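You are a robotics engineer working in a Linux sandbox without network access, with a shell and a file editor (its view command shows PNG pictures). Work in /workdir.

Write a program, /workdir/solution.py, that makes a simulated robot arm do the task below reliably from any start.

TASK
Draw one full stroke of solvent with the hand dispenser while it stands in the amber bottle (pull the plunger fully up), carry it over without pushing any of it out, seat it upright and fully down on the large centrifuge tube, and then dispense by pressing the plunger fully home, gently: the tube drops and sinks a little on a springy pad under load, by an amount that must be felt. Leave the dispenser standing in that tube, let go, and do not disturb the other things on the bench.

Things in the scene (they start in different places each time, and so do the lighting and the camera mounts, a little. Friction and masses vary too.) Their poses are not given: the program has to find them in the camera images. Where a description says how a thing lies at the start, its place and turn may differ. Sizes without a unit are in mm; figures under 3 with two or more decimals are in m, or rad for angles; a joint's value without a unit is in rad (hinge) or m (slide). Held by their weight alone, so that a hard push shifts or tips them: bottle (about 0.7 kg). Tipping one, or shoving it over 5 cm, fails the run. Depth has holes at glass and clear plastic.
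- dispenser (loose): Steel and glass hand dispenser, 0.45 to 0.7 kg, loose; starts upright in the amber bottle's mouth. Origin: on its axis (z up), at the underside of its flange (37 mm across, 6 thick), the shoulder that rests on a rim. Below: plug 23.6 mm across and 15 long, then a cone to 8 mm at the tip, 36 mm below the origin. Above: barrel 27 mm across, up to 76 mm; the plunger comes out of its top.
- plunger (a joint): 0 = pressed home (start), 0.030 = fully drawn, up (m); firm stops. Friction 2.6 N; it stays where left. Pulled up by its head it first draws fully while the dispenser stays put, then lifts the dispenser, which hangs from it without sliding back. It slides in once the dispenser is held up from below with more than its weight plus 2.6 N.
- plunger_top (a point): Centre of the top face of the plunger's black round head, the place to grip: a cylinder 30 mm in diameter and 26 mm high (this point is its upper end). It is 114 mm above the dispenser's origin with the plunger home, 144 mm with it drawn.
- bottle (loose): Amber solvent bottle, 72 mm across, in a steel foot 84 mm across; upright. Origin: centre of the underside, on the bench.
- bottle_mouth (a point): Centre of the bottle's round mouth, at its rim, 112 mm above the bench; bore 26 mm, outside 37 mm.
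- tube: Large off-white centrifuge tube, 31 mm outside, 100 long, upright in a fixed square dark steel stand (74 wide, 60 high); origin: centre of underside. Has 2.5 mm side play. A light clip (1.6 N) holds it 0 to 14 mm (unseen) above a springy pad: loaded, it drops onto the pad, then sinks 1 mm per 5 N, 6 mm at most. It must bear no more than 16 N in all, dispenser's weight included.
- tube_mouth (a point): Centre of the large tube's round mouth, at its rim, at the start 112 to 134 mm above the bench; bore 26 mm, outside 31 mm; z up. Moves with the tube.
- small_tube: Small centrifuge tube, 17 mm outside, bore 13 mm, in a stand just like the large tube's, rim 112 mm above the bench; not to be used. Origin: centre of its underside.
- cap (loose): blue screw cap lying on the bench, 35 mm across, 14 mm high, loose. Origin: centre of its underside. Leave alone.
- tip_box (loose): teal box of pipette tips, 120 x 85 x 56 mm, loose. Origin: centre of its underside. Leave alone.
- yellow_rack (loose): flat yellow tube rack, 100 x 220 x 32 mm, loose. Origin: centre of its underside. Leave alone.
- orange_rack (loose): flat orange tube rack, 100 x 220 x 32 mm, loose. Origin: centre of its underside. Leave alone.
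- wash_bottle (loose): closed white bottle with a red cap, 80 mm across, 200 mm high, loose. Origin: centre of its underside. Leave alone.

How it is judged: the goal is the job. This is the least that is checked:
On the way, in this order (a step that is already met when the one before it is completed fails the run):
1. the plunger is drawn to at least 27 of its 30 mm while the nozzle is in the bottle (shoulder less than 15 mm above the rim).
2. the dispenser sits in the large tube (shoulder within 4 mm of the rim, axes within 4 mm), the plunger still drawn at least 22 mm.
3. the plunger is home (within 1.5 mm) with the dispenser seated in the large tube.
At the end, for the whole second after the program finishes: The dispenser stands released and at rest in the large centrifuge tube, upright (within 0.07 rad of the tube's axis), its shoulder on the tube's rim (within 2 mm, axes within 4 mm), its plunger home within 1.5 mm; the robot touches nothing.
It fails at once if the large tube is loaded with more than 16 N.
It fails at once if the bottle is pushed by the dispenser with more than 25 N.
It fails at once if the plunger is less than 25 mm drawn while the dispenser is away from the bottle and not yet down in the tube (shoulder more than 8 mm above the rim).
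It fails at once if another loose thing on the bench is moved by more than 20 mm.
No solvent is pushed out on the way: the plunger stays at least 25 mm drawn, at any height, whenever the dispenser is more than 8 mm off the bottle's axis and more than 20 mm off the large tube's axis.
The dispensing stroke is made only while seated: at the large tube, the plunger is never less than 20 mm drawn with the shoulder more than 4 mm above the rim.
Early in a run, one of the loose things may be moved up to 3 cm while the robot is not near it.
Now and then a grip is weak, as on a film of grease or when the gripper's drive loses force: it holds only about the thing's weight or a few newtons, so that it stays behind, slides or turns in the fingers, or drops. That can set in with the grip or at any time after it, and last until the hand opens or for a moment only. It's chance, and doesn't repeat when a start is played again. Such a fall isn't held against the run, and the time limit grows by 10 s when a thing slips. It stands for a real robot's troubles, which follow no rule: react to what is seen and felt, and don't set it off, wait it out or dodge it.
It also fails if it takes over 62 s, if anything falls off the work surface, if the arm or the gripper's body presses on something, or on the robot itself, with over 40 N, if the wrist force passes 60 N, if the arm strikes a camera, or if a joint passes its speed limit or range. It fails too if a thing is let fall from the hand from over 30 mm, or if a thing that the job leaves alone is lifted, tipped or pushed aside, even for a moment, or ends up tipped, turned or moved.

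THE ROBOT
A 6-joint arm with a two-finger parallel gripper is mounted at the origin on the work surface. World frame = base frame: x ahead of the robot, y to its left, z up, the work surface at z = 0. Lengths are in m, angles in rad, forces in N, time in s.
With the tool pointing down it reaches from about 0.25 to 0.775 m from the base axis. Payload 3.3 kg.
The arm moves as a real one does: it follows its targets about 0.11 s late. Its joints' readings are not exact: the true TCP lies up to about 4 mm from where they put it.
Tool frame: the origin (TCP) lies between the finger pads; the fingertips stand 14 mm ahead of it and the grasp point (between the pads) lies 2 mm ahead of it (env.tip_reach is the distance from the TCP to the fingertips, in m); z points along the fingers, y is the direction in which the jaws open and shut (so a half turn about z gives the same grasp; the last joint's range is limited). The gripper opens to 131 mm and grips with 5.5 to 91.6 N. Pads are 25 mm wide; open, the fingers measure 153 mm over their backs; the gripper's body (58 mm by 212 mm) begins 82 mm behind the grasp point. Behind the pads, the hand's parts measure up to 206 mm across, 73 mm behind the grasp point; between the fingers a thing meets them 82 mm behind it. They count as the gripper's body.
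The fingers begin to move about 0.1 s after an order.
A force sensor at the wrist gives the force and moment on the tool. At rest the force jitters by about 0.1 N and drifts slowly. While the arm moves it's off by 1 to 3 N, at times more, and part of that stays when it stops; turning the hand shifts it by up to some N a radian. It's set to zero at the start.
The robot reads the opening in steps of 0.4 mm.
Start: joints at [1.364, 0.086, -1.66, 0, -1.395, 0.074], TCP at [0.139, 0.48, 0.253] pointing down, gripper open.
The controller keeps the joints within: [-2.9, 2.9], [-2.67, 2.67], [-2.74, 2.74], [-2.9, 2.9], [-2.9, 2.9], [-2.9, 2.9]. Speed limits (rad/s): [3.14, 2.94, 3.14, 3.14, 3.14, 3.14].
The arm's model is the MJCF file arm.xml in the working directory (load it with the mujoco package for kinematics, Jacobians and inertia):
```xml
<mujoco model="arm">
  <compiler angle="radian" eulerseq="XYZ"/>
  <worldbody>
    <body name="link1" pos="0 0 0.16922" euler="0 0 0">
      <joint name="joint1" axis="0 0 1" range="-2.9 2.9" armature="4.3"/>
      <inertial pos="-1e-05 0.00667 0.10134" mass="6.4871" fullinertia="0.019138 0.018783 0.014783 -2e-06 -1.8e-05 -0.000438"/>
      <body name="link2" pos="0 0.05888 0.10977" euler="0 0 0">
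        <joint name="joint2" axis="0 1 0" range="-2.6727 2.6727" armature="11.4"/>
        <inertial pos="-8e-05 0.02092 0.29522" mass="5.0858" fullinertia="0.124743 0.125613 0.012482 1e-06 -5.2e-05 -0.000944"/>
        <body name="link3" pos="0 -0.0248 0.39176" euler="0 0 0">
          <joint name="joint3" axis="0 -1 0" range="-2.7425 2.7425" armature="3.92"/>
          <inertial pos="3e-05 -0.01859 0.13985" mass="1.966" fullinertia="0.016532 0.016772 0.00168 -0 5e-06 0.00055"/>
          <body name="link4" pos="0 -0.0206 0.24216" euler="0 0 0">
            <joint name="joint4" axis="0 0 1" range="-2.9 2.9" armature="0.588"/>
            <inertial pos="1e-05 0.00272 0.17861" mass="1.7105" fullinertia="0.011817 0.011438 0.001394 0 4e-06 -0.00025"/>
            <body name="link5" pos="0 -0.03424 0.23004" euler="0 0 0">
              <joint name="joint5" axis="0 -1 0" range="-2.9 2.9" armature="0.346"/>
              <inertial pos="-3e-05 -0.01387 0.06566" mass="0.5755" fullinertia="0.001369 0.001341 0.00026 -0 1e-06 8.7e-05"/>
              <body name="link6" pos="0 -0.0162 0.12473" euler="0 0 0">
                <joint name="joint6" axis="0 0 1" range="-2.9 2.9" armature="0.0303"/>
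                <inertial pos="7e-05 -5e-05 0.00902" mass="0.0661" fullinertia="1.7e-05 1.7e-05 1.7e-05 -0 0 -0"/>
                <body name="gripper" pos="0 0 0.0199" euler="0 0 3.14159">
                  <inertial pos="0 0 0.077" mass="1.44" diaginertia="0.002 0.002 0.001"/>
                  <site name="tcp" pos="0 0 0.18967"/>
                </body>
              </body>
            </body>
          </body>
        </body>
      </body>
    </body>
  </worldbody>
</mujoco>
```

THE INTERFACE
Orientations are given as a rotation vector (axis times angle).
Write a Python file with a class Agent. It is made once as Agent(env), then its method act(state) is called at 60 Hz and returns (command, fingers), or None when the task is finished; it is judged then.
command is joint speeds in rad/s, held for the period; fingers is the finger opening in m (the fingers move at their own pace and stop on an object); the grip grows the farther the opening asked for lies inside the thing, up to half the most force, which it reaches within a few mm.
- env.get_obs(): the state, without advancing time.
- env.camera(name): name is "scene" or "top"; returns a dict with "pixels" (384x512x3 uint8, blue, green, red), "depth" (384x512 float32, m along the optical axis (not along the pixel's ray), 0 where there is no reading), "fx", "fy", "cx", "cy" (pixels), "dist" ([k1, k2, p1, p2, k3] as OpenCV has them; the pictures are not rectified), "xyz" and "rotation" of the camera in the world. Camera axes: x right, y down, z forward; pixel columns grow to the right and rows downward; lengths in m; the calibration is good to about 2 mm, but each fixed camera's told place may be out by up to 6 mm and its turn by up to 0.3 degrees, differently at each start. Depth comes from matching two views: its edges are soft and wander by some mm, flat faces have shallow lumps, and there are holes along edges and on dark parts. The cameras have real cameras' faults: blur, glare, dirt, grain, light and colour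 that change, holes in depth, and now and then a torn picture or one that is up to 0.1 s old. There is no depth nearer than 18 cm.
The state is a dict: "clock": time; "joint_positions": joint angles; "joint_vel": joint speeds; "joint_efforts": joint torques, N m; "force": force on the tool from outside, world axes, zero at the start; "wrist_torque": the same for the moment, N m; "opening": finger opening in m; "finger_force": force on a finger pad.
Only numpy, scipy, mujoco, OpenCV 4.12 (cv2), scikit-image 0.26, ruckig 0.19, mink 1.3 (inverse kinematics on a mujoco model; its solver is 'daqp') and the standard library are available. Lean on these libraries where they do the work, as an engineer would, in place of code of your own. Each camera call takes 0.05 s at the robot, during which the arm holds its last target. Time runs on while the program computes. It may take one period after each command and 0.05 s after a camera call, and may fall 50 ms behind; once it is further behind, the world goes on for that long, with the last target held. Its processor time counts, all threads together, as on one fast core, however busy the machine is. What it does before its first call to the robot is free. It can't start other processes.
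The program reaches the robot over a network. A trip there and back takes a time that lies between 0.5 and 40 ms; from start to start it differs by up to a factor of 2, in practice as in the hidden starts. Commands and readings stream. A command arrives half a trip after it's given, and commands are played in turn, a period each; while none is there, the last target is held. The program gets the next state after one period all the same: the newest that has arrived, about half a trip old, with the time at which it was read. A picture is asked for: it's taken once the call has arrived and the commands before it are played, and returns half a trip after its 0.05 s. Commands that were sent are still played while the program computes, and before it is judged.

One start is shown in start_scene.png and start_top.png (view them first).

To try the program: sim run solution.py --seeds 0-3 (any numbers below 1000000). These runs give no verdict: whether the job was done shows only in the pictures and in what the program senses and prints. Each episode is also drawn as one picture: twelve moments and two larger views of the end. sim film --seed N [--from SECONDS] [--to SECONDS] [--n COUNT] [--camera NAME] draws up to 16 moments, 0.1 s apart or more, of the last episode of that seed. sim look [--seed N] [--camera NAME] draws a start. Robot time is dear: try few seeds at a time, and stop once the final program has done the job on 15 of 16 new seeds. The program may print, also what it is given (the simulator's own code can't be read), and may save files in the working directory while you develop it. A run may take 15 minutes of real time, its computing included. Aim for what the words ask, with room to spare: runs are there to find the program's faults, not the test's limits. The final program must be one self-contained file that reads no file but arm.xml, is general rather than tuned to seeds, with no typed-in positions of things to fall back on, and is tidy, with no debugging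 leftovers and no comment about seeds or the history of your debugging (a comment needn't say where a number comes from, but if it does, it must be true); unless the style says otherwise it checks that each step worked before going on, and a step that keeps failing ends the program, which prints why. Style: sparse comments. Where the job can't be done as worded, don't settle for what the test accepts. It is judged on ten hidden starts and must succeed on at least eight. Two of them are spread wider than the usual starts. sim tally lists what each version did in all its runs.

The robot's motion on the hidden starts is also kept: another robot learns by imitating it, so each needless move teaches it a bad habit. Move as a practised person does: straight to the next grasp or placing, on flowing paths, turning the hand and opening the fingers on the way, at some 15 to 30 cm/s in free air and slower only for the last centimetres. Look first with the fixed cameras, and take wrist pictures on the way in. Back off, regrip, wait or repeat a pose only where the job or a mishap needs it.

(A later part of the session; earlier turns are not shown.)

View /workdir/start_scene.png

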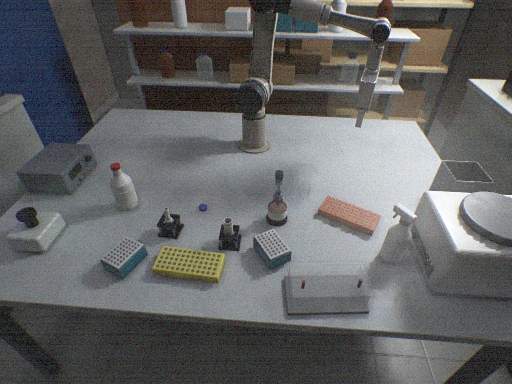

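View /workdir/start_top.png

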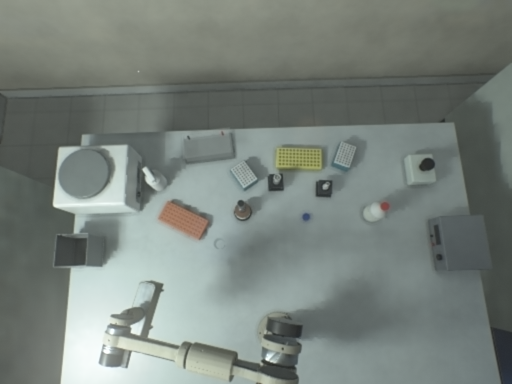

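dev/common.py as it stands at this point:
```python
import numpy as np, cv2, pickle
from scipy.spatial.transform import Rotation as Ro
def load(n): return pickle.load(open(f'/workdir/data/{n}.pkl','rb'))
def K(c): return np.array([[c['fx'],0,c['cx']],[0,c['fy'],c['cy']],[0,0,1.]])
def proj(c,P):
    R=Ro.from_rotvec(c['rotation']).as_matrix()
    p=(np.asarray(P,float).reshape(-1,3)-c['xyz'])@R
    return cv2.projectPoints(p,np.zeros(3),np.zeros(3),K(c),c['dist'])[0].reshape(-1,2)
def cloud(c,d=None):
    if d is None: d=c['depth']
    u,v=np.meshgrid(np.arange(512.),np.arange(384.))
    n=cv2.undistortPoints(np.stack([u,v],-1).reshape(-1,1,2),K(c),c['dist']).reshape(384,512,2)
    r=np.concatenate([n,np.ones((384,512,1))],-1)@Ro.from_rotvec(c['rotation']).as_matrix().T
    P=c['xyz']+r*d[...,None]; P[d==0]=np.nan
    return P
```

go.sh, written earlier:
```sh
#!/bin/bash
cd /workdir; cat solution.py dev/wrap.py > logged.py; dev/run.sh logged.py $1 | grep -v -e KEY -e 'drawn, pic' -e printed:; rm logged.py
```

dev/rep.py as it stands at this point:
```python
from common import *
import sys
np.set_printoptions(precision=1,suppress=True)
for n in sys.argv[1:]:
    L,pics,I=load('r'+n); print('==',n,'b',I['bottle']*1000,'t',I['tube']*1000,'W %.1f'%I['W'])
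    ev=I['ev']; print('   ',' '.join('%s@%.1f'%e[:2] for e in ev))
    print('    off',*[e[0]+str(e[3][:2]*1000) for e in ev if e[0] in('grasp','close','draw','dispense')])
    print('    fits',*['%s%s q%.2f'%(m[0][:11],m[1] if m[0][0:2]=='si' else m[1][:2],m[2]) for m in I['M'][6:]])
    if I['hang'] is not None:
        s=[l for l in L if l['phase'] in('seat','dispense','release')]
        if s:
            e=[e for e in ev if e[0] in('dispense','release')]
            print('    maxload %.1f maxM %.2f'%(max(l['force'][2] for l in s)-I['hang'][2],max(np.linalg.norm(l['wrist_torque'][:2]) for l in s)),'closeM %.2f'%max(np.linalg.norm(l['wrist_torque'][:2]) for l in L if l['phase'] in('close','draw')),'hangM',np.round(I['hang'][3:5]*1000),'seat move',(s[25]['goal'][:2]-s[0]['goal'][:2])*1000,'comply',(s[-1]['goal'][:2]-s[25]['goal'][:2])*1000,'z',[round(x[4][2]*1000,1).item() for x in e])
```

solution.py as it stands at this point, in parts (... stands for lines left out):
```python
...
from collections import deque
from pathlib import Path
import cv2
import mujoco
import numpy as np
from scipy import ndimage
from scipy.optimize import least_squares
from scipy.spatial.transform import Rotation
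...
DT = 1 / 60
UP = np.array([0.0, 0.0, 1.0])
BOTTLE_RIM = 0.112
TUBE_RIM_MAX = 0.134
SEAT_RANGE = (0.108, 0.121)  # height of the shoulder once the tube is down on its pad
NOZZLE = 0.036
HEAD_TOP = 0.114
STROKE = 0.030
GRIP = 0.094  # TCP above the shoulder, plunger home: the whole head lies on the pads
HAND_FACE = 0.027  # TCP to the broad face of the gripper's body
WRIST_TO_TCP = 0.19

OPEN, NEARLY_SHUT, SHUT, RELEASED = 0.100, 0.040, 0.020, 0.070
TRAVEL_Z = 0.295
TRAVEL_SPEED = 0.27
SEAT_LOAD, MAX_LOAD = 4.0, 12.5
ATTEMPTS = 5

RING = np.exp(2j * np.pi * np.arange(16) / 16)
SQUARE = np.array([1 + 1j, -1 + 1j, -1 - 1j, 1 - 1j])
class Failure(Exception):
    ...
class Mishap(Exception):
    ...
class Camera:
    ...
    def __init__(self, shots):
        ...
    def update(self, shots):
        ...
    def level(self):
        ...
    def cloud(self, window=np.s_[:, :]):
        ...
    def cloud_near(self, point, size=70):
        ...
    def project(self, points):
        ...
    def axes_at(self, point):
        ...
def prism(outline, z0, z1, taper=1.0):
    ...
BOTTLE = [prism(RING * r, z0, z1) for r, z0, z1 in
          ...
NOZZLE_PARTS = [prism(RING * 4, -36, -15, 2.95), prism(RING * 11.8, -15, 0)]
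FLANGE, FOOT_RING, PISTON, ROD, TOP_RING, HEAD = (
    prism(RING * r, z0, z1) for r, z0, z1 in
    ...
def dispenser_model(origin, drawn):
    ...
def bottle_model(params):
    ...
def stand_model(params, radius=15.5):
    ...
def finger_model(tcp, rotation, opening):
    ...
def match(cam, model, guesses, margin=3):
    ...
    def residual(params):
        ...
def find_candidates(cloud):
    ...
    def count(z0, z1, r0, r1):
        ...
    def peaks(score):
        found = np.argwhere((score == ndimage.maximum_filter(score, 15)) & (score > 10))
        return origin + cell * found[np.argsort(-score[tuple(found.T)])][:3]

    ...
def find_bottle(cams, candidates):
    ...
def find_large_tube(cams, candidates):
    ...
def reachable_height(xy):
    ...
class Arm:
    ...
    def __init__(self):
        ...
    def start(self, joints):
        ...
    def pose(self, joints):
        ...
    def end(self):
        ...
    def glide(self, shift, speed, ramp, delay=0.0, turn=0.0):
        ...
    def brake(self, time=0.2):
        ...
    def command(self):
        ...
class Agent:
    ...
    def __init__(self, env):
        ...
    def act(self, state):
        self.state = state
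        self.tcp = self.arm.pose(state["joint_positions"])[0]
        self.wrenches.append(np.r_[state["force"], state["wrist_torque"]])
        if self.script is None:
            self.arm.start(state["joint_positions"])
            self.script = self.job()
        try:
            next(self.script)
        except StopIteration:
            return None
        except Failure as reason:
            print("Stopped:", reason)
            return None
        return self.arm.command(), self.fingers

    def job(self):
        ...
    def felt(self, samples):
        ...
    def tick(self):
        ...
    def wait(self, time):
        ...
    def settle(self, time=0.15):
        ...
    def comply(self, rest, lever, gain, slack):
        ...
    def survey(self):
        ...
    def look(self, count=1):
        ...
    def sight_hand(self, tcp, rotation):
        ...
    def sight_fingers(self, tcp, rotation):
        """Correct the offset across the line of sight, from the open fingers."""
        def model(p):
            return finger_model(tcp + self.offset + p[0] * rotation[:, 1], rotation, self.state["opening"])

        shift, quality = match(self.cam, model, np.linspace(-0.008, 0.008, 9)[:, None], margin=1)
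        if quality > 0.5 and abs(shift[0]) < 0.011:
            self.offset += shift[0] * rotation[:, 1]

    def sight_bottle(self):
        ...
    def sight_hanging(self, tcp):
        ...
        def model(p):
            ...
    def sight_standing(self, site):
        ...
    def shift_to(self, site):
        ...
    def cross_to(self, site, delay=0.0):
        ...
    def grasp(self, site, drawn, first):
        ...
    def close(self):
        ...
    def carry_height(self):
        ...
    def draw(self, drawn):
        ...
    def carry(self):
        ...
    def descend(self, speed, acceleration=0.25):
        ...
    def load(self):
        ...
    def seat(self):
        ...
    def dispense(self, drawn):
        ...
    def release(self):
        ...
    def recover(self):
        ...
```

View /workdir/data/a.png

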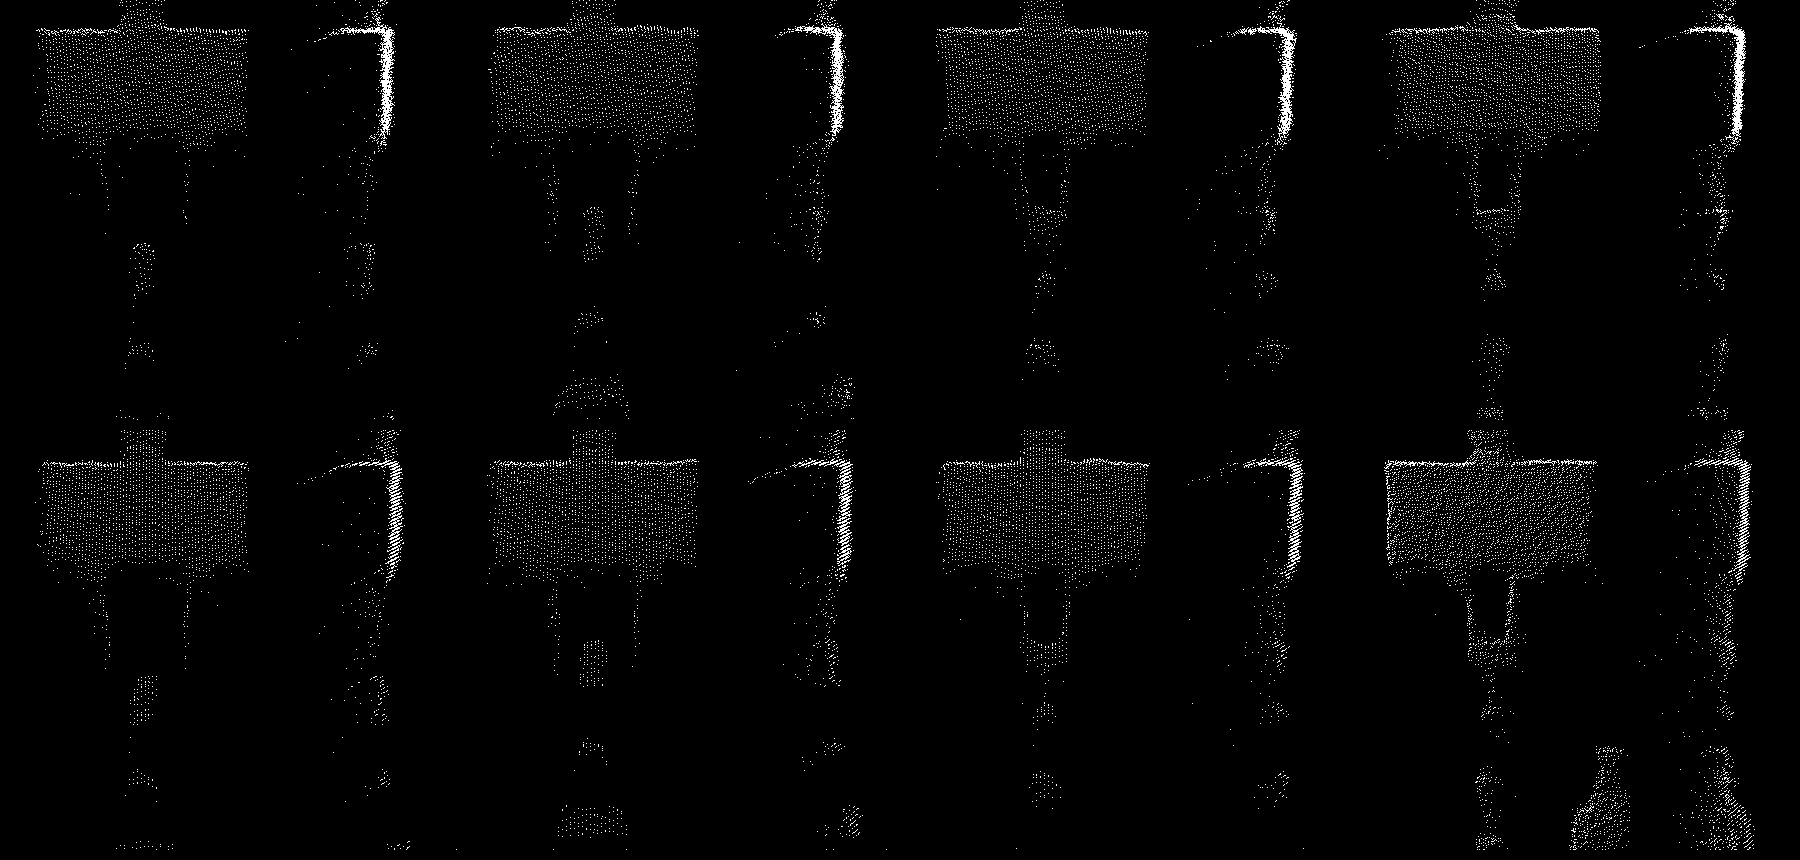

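```bash
cd /workdir; sim film --seed 2 --from 2.2 --to 5.3 --n 12; ls -t pics | head -3; cp pics/$(ls -t pics | head -1) data/a.png
```

View /workdir/data/a.png

```text
picture: /workdir/pics/part_0_2.png
part_0_2.png
film_24_5.png
film_24_4.png
```

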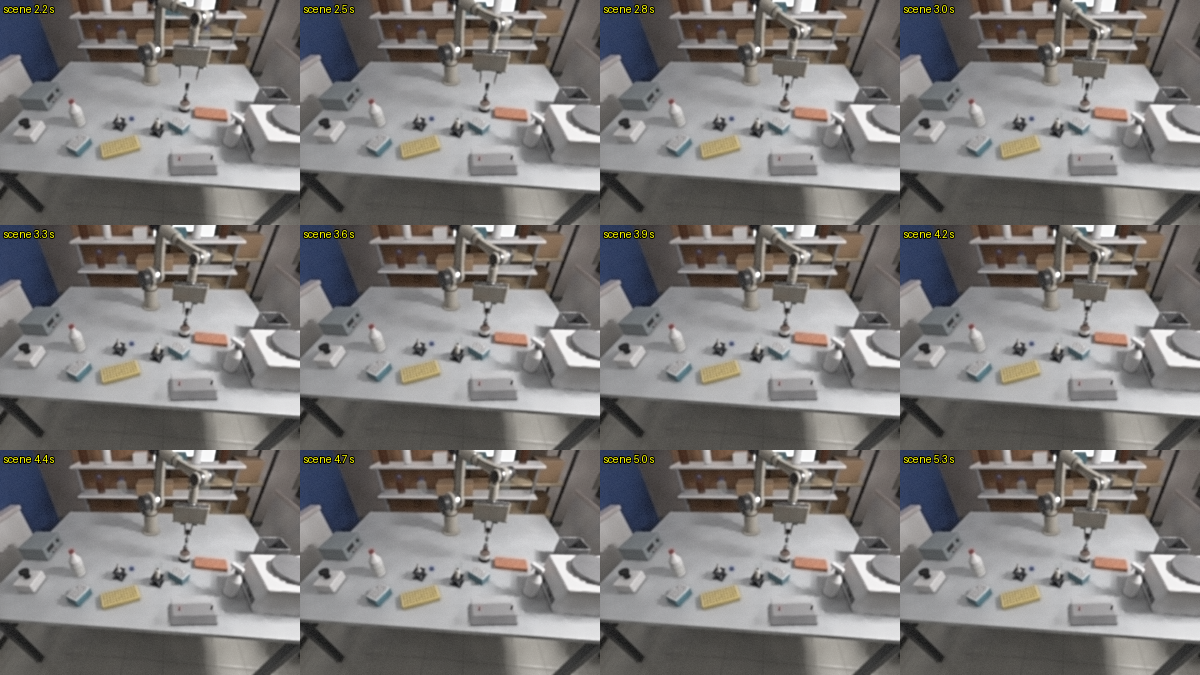

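```bash
cd /workdir/dev; cat > t5.py <<'E'
from common import *
import sys; sys.path.insert(0,'/workdir'); import solution as S, time
np.set_printoptions(precision=4,suppress=True)
class Env:
    def __init__(s,d): s.d=d; s.i=0
    def camera(s,c): s.i+=1; return s.d[c][s.i%3]
for i in range(16):
    a=S.Agent(Env(load(f's{i}'))); t=time.time(); a.survey(); print(i,a.bottle,a.tube,a.offset,a.carry_height(),S.reachable_height(a.tube[:2]),round(time.time()-t,2))
a.arm.start(load('s0')['st'][0]['joint_positions']); print(a.arm.end); a.arm.glide(.046*S.UP,.05,.3); print(a.arm.end)
E
OMP_NUM_THREADS=1 python t5.py; cat ../data/last.txt
```

```text
0 [ 0.4413 -0.1425  0.112 ] [0.5111 0.1162 0.1145] [-0.0041 -0.0012  0.    ] 0.32900000000000007 0.6242546117990785 0.17
1 [0.436  0.0696 0.112 ] [ 0.7141 -0.7255  0.1145] [ 0.0044 -0.0018  0.    ] -0.055 -0.055 0.2
2 [0.4011 0.2841 0.112 ] [ 0.712  -0.7218  0.1145] [-0.0004  0.0013  0.    ] -0.055 -0.055 0.17
3 [ 0.4662 -0.0087  0.112 ] [ 0.7159 -0.7199  0.1145] [0.     0.0006 0.    ] -0.055 -0.055 0.16
4 [0.4806 0.3485 0.112 ] [ 0.7134 -0.7162  0.1145] [-0.0006 -0.0001  0.    ] -0.055 -0.055 0.16
5 [ 0.5734 -0.2474  0.112 ] [ 0.7211 -0.7217  0.1145] [0.003  0.0009 0.    ] -0.055 -0.055 0.17
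6 [ 0.6318 -0.229   0.112 ] [ 0.7273 -0.7232  0.1145] [ 0.001  -0.0014  0.    ] -0.055 -0.055 0.17
7 [ 0.5768 -0.161   0.112 ] [ 0.7236 -0.7138  0.1145] [0.0014 0.0018 0.    ] -0.055 -0.055 0.17
8 [0.5128 0.2319 0.112 ] [ 0.7258 -0.7111  0.1145] [0.0029 0.0033 0.    ] -0.055 -0.055 0.17
9 [ 0.5008 -0.3108  0.112 ] [ 0.7174 -0.713   0.1145] [-0.0059 -0.0008  0.    ] -0.055 -0.055 0.2
10 [ 0.5627 -0.3072  0.112 ] [ 0.7131 -0.719   0.1145] [-0.0004  0.0046  0.    ] -0.055 -0.055 0.18
11 [0.4119 0.3643 0.112 ] [ 0.723  -0.7154  0.1145] [ 0.0016 -0.0007  0.    ] -0.055 -0.055 0.2
12 [ 0.5929 -0.2085  0.112 ] [ 0.711  -0.7191  0.1145] [0.0002 0.0023 0.    ] -0.055 -0.055 0.19
13 [ 0.6904 -0.1248  0.112 ] [ 0.707  -0.723   0.1145] [-0.0038 -0.0001  0.    ] -0.055 -0.055 0.18
14 [0.6738 0.0858 0.112 ] [ 0.7139 -0.7225  0.1145] [ 0.0007 -0.0034  0.    ] -0.055 -0.055 0.18
15 [0.5418 0.386  0.112 ] [ 0.7117 -0.7216  0.1145] [-0.0019  0.0002  0.    ] -0.055 -0.055 0.18
[ 0.1385  0.4802  0.2521 -1.8516]
[ 0.1385  0.4802  0.2981 -1.8516]
seed 2: stopped at 5.28 s: the force at the wrist passed 60 N (5.28 s, 0.14 s of it while the program computed)
  peaks (forces smoothed over 0.04 s; joint_speed as a share of its limit): {'wrist_N': 62.14, 'joint_speed': 0.2}
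seed 3: stopped at 6.25 s: the force at the wrist passed 60 N (6.25 s, 0.15 s of it while the program computed)
  peaks (forces smoothed over 0.04 s; joint_speed as a share of its limit): {'wrist_N': 63.36, 'joint_speed': 0.23}
seed 4: stopped at 5.45 s: the force at the wrist passed 60 N (5.45 s, 0.15 s of it while the program computed)
  peaks (forces smoothed over 0.04 s; joint_speed as a share of its limit): {'wrist_N': 62.65, 'joint_speed': 0.21}
seed 5: stopped at 7.22 s: the force at the wrist passed 60 N (7.22 s, 0.14 s of it while the program computed)
  peaks (forces smoothed over 0.04 s; joint_speed as a share of its limit): {'wrist_N': 63.61, 'joint_speed': 0.24}
seed 2 drawn, picture: /workdir/pics/film_24_2.png
seed 3 drawn, picture: /workdir/pics/film_24_3.png
seed 4 drawn, picture: /workdir/pics/film_24_4.png
seed 5 drawn, picture: /workdir/pics/film_24_5.png
4 run
```

```bash
cd /workdir; python - <<'E'
s=open('solution.py').read()
s=s.replace("""        return origin + cell * found[np.argsort(-score[tuple(found.T)])][:3]
""","""        places = origin + cell * found[np.argsort(-score[tuple(found.T)])]
        return places[np.linalg.norm(places, axis=1) < REACH][:3]
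""")
s=s.replace("TRAVEL_Z = 0.295","REACH = 0.785\nTRAVEL_Z = 0.295")
s=s.replace("""        try:
            next(self.script)
""","""        try:
            if np.linalg.norm(self.felt(3)[:3]) > 20:
                raise Failure("the hand met an unexpected force")
            next(self.script)
""")
open('solution.py','w').write(s)
E
cd dev; OMP_NUM_THREADS=1 python t5.py; ./go.sh 2-3;  python rep.py 2 3; python plot.py r2 r3
```

View /workdir/data/a.png

```text
0 [ 0.4413 -0.1425  0.112 ] [0.5111 0.1162 0.1145] [-0.0041 -0.0012  0.    ] 0.32900000000000007 0.6242546117990785 0.15
1 [0.436  0.0696 0.112 ] [ 0.6193 -0.3579  0.1145] [ 0.0044 -0.0018  0.    ] 0.32900000000000007 0.41889751189583757 0.15
2 [0.4011 0.2841 0.112 ] [0.6472 0.0976 0.1145] [-0.0004  0.0013  0.    ] 0.32900000000000007 0.49975528695777466 0.12
3 [ 0.4662 -0.0087  0.112 ] [ 0.6173 -0.3252  0.1145] [0.     0.0006 0.    ] 0.32900000000000007 0.44443784471555703 0.14
4 [0.4806 0.3485 0.112 ] [0.5127 0.1031 0.1145] [-0.0006 -0.0001  0.    ] 0.32900000000000007 0.6251638208197108 0.13
5 [ 0.5734 -0.2474  0.112 ] [0.5562 0.3749 0.1145] [0.003  0.0009 0.    ] 0.32900000000000007 0.4800619390649125 0.13
6 [ 0.6318 -0.229   0.112 ] [0.4456 0.2769 0.1145] [ 0.001  -0.0014  0.    ] 0.32900000000000007 0.6239082671505317 0.14
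7 [ 0.5768 -0.161   0.112 ] [ 0.4718 -0.0549  0.1145] [0.0014 0.0018 0.    ] 0.32900000000000007 0.659558829513682 0.14
8 [0.5128 0.2319 0.112 ] [ 0.4999 -0.2324  0.1145] [0.0029 0.0033 0.    ] 0.32900000000000007 0.6024409205802306 0.15
9 [ 0.5008 -0.3108  0.112 ] [0.6243 0.0712 0.1145] [-0.0059 -0.0008  0.    ] 0.32900000000000007 0.5292305098272886 0.13
10 [ 0.5627 -0.3072  0.112 ] [ 0.5985 -0.003   0.1145] [-0.0004  0.0046  0.    ] 0.32900000000000007 0.5597401546035988 0.15
11 [0.4119 0.3643 0.112 ] [ 0.6773 -0.2223  0.1145] [ 0.0016 -0.0007  0.    ] 0.32900000000000007 0.42254885245206036 0.13
12 [ 0.5929 -0.2085  0.112 ] [ 0.4662 -0.0821  0.1145] [0.0002 0.0023 0.    ] 0.32900000000000007 0.6605801448482587 0.13
13 [ 0.6904 -0.1248  0.112 ] [0.4262 0.0406 0.1145] [-0.0038 -0.0001  0.    ] 0.32900000000000007 0.6885691149919388 0.14
14 [0.6738 0.0858 0.112 ] [ 0.4267 -0.3107  0.1145] [ 0.0007 -0.0034  0.    ] 0.32900000000000007 0.6214443838768102 0.14
15 [0.5418 0.386  0.112 ] [ 0.6212 -0.2013  0.1145] [-0.0019  0.0002  0.    ] 0.32900000000000007 0.5016075880690093 0.14
[ 0.1385  0.4802  0.2521 -1.8516]
[ 0.1385  0.4802  0.2981 -1.8516]
seed 2: ran (12.76 s, 0.1 s of it while the program computed)
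  peaks (forces smoothed over 0.04 s; joint_speed as a share of its limit): {'wrist_N': 7.26, 'joint_speed': 0.2}
    Done: the dispenser stands in the large tube, its plunger home.
seed 3: ran (13.82 s, 0.12 s of it while the program computed)
  peaks (forces smoothed over 0.04 s; joint_speed as a share of its limit): {'wrist_N': 6.94, 'joint_speed': 0.27}
    Done: the dispenser stands in the large tube, its plunger home.
2 run
== 2 b [401.1 283.9 112. ] t [647.1  97.6 114.5] W 6.4
    grasp@0.0 close@3.0 draw@3.6 carry@5.1 seat@6.9 dispense@8.4 release@10.3
    off grasp[-0.3  1.2] close[ 1.5 -1.8] draw[ 1.5 -2.3] dispense[ 0.4 -2.9]
    fits sight_finge[2.8] q0.58 bottle_mode[401.1, 283.9] q0.79 sight_hangi[-0.5, 123.1] q0.68 sight_stand[-0.8, -0.5, 0.7] q0.84
    maxload 11.9 maxM 0.37 closeM 0.67 hangM [ 21. -17.] seat move [1.  0.6] comply [ 0.8 -0.3] z [241.9, 210.7]
== 3 b [467.   -8.6 112. ] t [ 617.6 -325.2  114.5] W 6.4
    grasp@0.0 close@4.0 draw@4.6 carry@6.1 seat@8.0 dispense@9.6 release@11.4
    off grasp[0.1 0.5] close[0.8 0.6] draw[ 1. -1.] dispense[0.7 0.9]
    fits sight_finge[2.4] q0.48 bottle_mode[467.0, -8.6] q0.80 sight_hangi[1.9, 123.1] q0.79 sight_stand[-1.0, -0.6, -0.8] q0.88
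    maxload 11.4 maxM 0.37 closeM 0.90 hangM [  6. -31.] seat move [ 0.3 -2. ] comply [1.8 0. ] z [240.4, 209.7]
```

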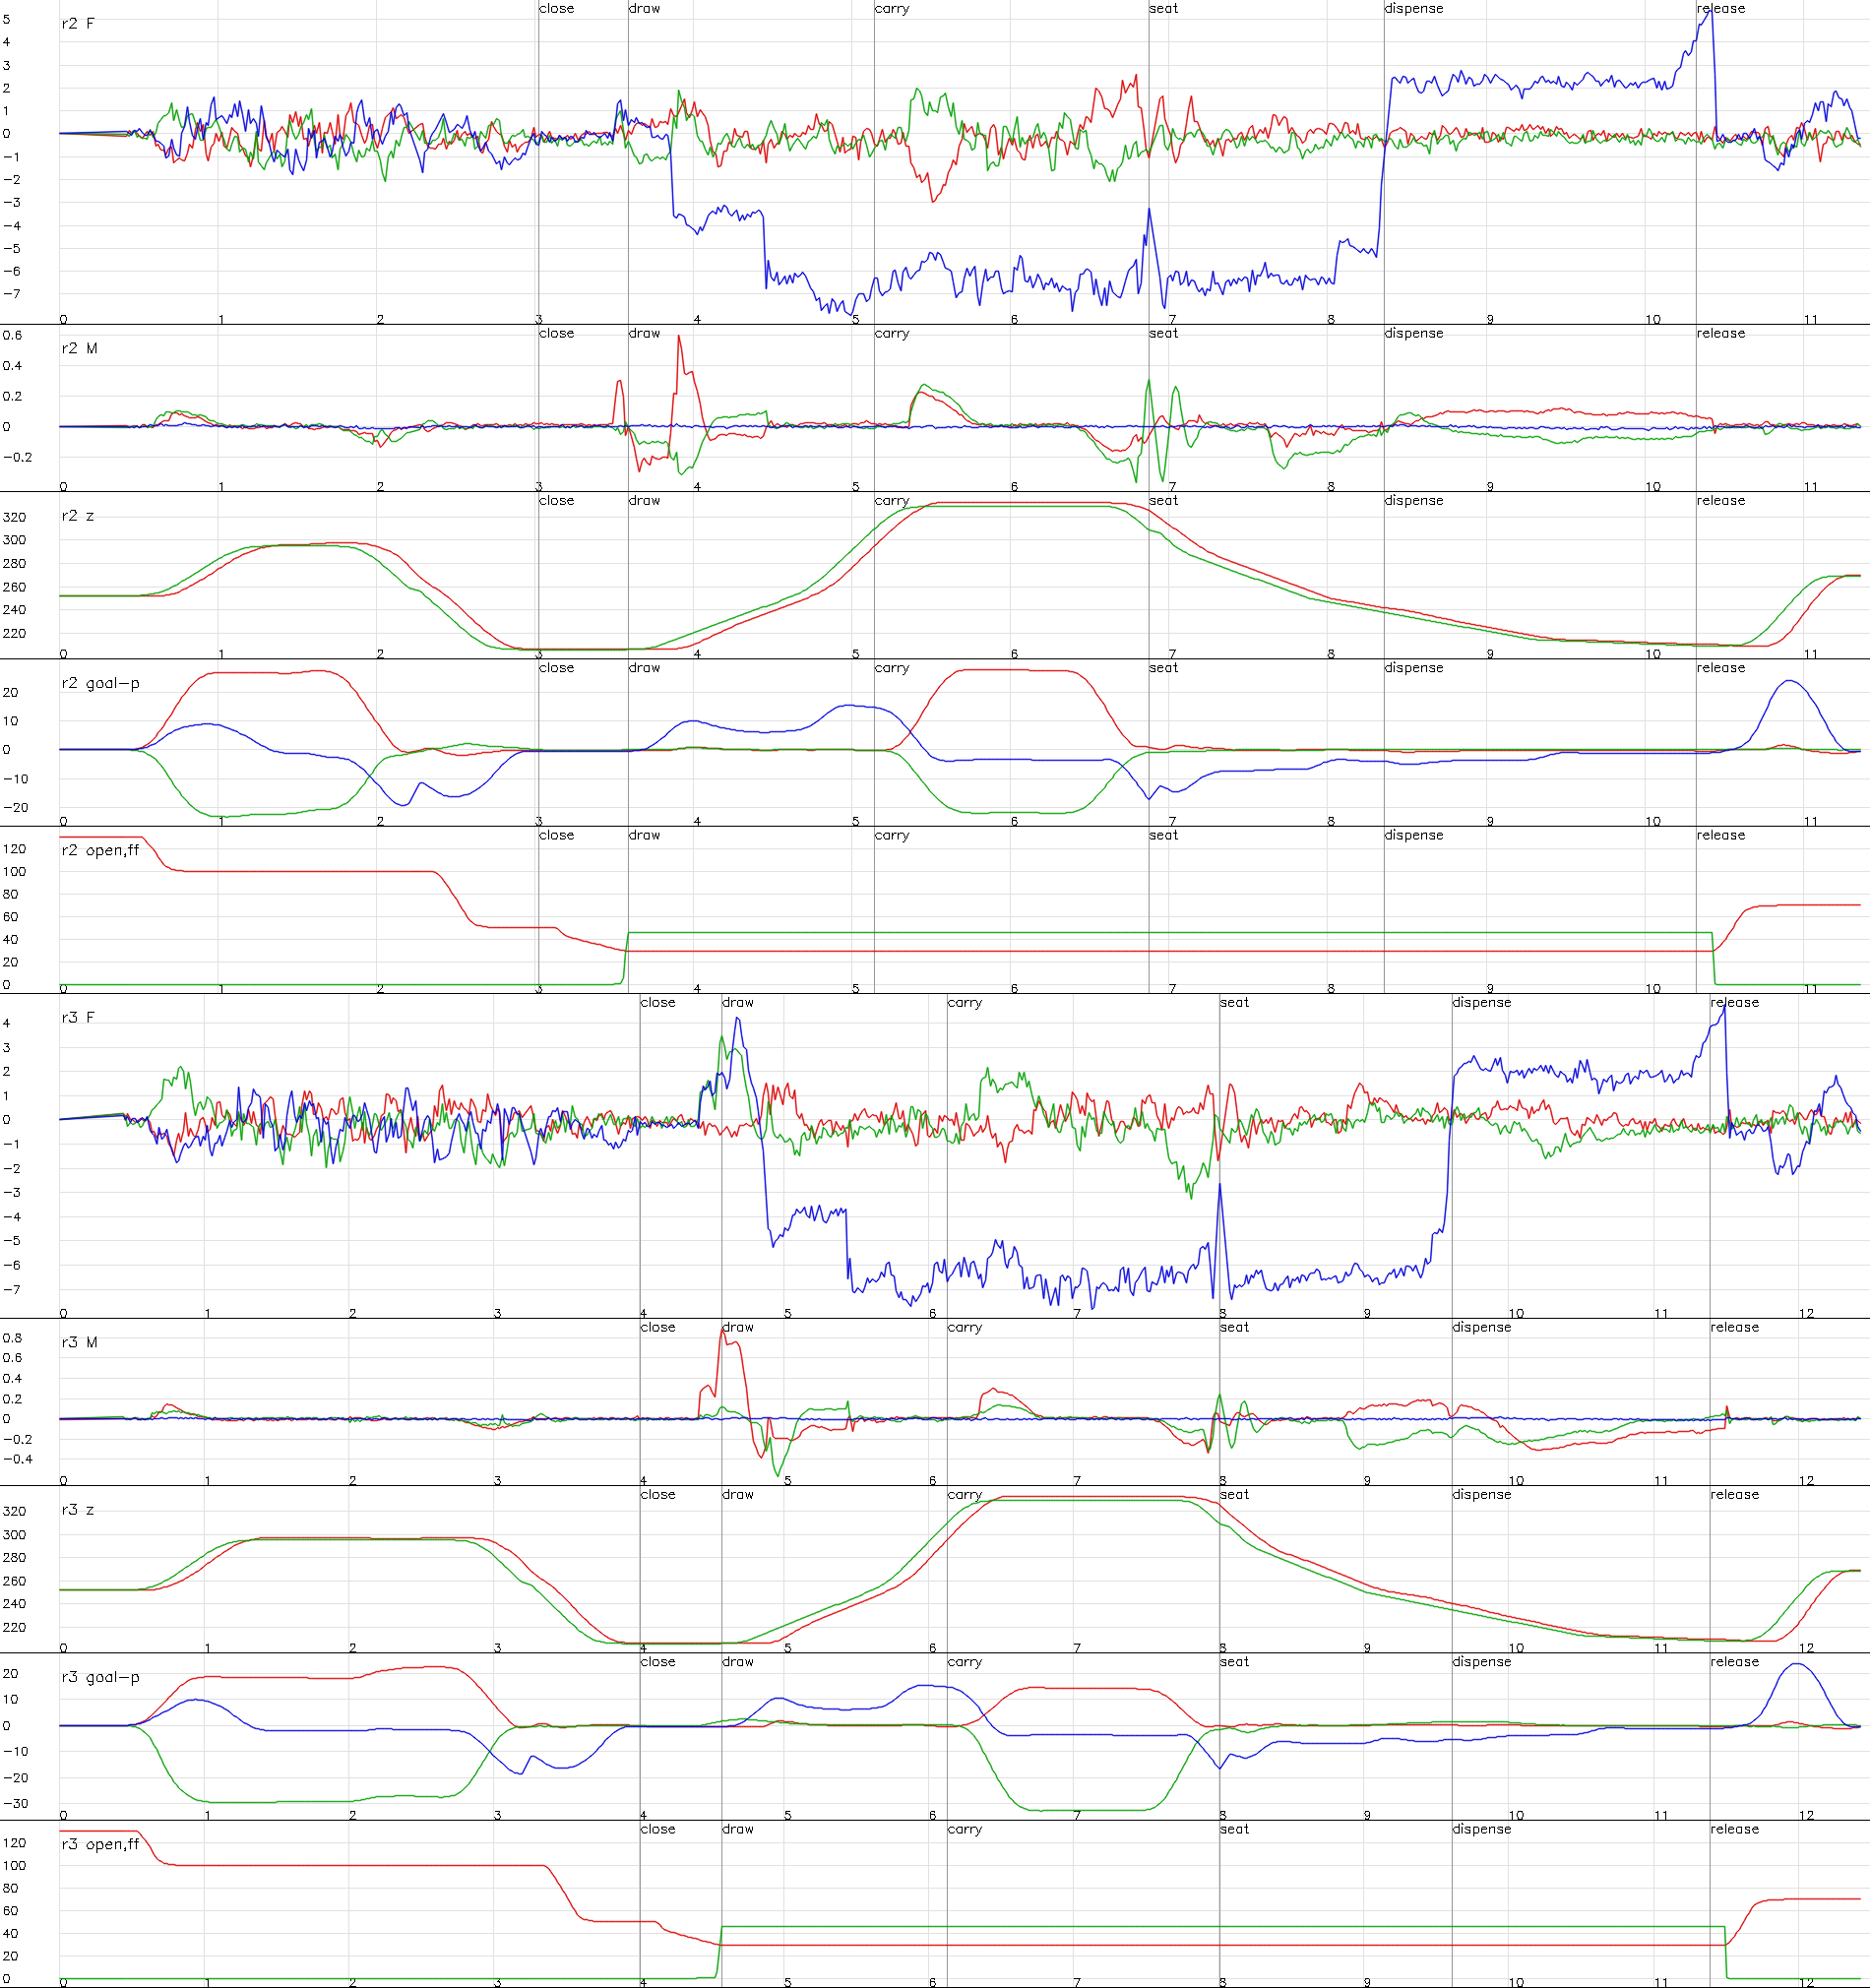

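```bash
cd /workdir; sed -i 's/if quality > 0.5 and abs(shift\[0\]) < 0.011/if quality > 0.35 and abs(shift[0]) < 0.011/' solution.py; cd dev; sed -i "s/np.round(I\['hang'\]\[3:5\]\*1000)/np.round((I['hang']-I['empty'])[3:5]*1000)/" rep.py; ./go.sh 4-11;  python rep.py 4 5 6 7 8 9 10 11
```

```text
seed 4: ran (12.69 s, 0.13 s of it while the program computed)
  peaks (forces smoothed over 0.04 s; joint_speed as a share of its limit): {'wrist_N': 5.93, 'joint_speed': 0.24}
    Done: the dispenser stands in the large tube, its plunger home.
seed 5: ran (16.01 s, 0.12 s of it while the program computed)
  peaks (forces smoothed over 0.04 s; joint_speed as a share of its limit): {'wrist_N': 5.91, 'joint_speed': 0.25}
    Done: the dispenser stands in the large tube, its plunger home.
seed 6: ran (23.01 s, 0.18 s of it while the program computed)
  peaks (forces smoothed over 0.04 s; joint_speed as a share of its limit): {'wrist_N': 10.75, 'joint_speed': 0.26}
    Mishap: the dispenser is not seen in the tube with its plunger home
    Mishap: the plunger stopped early
    Mishap: the dispenser is not seen in the tube with its plunger home
    Stopped: the dispenser stands neither in the bottle nor in the tube
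seed 7: ran (13.7 s, 0.12 s of it while the program computed)
  peaks (forces smoothed over 0.04 s; joint_speed as a share of its limit): {'wrist_N': 6.69, 'joint_speed': 0.22}
    Done: the dispenser stands in the large tube, its plunger home.
seed 8: ran (13.74 s, 0.11 s of it while the program computed)
  peaks (forces smoothed over 0.04 s; joint_speed as a share of its limit): {'wrist_N': 7.72, 'joint_speed': 0.26}
    Done: the dispenser stands in the large tube, its plunger home.
seed 9: ran (15.18 s, 0.12 s of it while the program computed)
  peaks (forces smoothed over 0.04 s; joint_speed as a share of its limit): {'wrist_N': 5.7, 'joint_speed': 0.26}
    Done: the dispenser stands in the large tube, its plunger home.
seed 10: ran (14.86 s, 0.12 s of it while the program computed)
  peaks (forces smoothed over 0.04 s; joint_speed as a share of its limit): {'wrist_N': 6.24, 'joint_speed': 0.25}
    Done: the dispenser stands in the large tube, its plunger home.
seed 11: ran (13.84 s, 0.1 s of it while the program computed)
  peaks (forces smoothed over 0.04 s; joint_speed as a share of its limit): {'wrist_N': 6.17, 'joint_speed': 0.26}
    Done: the dispenser stands in the large tube, its plunger home.
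8 run
== 4 b [480.4 348.5 112. ] t [512.5 103.2 114.5] W 5.4
    grasp@0.0 close@3.2 draw@3.8 carry@5.3 seat@6.8 dispense@8.4 release@10.3
    off grasp[-0.8  0.1] close[-2.1 -3.5] draw[-2.1 -3.8] dispense[-0.6 -4.5]
    fits sight_finge[3.7] q0.65 bottle_mode[480.4, 348.5] q0.74 sight_hangi[-0.8, 122.6] q0.76 sight_stand[0.0, -3.3, 0.9] q0.85
    maxload 10.7 maxM 0.38 closeM 0.64 hangM [  2. -21.] seat move [-1.5  0.7] comply [2.  0.1] z [238.8, 207.9]
== 5 b [ 573.7 -247.3  112. ] t [556.3 375.  114.5] W 4.9
    grasp@0.0 close@5.0 draw@5.5 carry@7.1 seat@10.0 dispense@11.7 release@13.6
    off grasp[3.1 0.9] close[ 4.5 -2.7] draw[ 4.5 -2.6] dispense[ 3.9 -4.7]
    fits sight_finge[3.9] q0.69 bottle_mode[573.7, -247.3] q0.80 sight_hangi[-2.2, 125.7] q0.72 sight_stand[-0.2, -6.5, -0.8] q0.88
    maxload 9.7 maxM 0.28 closeM 0.61 hangM [  6. -10.] seat move [0.7 2.1] comply [-0.9  0.3] z [236.3, 205.3]
== 6 b [ 632. -229.  112.] t [445.7 277.  114.5] W 6.3
    grasp@0.0 close@5.0 draw@5.5 carry@7.1 seat@9.7 dispense@11.4 release@13.2 recover@14.3 grasp@15.1 close@16.0 dispense@16.6 recover@16.9 grasp@17.6 close@18.4 dispense@19.0 release@19.5 recover@20.5
    off grasp[ 0.9 -1.4] close[ 2.7 -3.2] draw[ 2.7 -3.2] dispense[ 0.4 -4. ] grasp[ 0.4 -4. ] close[ 0.4 -4. ] dispense[ 0.5 -4. ] grasp[ 0.5 -4. ] close[ 0.5 -4. ] dispense[ 0.5 -4. ]
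    fits sight_finge[2.3] q0.69 bottle_mode[632.0, -229.0] q0.82 sight_hangi[-1.2, 125.6] q0.64 sight_stand[-1.3, -11.4, 6.6] q0.91 sight_stand[-1.3, -11.7, 6.7] q0.91 sight_stand[0.2, -11.5, 6.3] q0.89 sight_stand[0.4, -12.4, 6.9] q0.90 sight_stand[0.5, -12.4, 7.1] q0.90 sight_stand[0.4, -12.4, 6.9] q0.90
    maxload 14.8 maxM 0.36 closeM 0.66 hangM [0. 0.] seat move [2.2 0.8] comply [-0.1 -0.2] z [237.7, 206.6, 215.4, 215.1, 213.8]
== 7 b [ 577.1 -161.   112. ] t [472.  -54.9 114.5] W 5.7
    grasp@0.0 close@4.7 draw@5.3 carry@6.8 seat@8.0 dispense@9.5 release@11.3
    off grasp[1.2 1.6] close[-0.3  0.4] draw[-0.3  0.2] dispense[ 0.1 -0.4]
    fits sight_finge[0.7] q0.73 bottle_mode[577.1, -161.0] q0.75 sight_hangi[-0.7, 124.6] q0.73 sight_stand[-0.0, -2.2, 2.1] q0.78
    maxload 10.5 maxM 0.29 closeM 0.61 hangM [-1. 15.] seat move [-0.4  0.6] comply [-0.3  0.2] z [241.4, 210.7]
== 8 b [512.8 231.9 112. ] t [ 500.  -232.3  114.5] W 6.9
    grasp@0.0 close@3.5 draw@4.0 carry@5.6 seat@7.9 dispense@9.4 release@11.3
    off grasp[3.  3.2] close[ 6.5 -0.2] draw[ 6.4 -0.7] dispense[4.2 1.2]
    fits sight_finge[3.1] q0.61 bottle_mode[512.8, 231.9] q0.84 sight_hangi[2.6, 123.3] q0.80 sight_stand[-0.3, -0.2, 0.3] q0.82
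    maxload 11.6 maxM 0.38 closeM 0.60 hangM [  9. -52.] seat move [ 2.2 -1.9] comply [1.5 0.6] z [241.9, 210.7]
== 9 b [ 500.7 -310.8  112. ] t [624.2  71.2 114.5] W 5.1
    grasp@0.0 close@5.1 draw@5.6 carry@7.2 seat@9.2 dispense@10.9 release@12.8
    off grasp[-6.5 -1. ] close[-5.9 -1.7] draw[-5.8 -2. ] dispense[-5.4 -3.4]
    fits sight_finge[0.9] q0.64 bottle_mode[500.7, -310.8] q0.82 sight_hangi[-1.5, 123.5] q0.76 sight_stand[-0.1, -6.0, 0.9] q0.87
    maxload 10.1 maxM 0.25 closeM 0.71 hangM [20. 19.] seat move [-0.5  1.5] comply [-0.8  0.2] z [236.8, 206.0]
== 10 b [ 562.6 -307.2  112. ] t [598.4  -3.  114.5] W 5.0
    grasp@0.0 close@5.2 draw@5.7 carry@7.3 seat@9.0 dispense@10.6 release@12.4
    off grasp[-0.5  4.3] close[-1.2  1.7] draw[-1.2  1.7] dispense[-0.3  0.1]
    fits sight_finge[2.0] q0.71 bottle_mode[562.6, -307.2] q0.82 sight_hangi[-1.7, 123.5] q0.73 sight_stand[-0.2, -5.4, 1.3] q0.90
    maxload 10.2 maxM 0.27 closeM 0.52 hangM [15.  2.] seat move [-0.9  1.5] comply [-0.2  0.5] z [238.0, 207.3]
== 11 b [411.6 364.2 112. ] t [ 676.9 -222.2  114.5] W 5.3
    grasp@0.0 close@3.1 draw@3.6 carry@5.2 seat@8.1 dispense@9.6 release@11.4
    off grasp[ 1.6 -0.6] close[ 0.3 -5.9] draw[ 0.2 -6.5] dispense[-0.1 -5.1]
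    fits sight_finge[5.5] q0.67 bottle_mode[411.6, 364.2] q0.81 sight_hangi[1.4, 122.6] q0.63 sight_stand[-0.9, 1.9, 0.7] q0.83
    maxload 10.1 maxM 0.31 closeM 0.58 hangM [ 11. -33.] seat move [ 0.2 -1.5] comply [-0.1 -0.1] z [242.0, 211.4]
```

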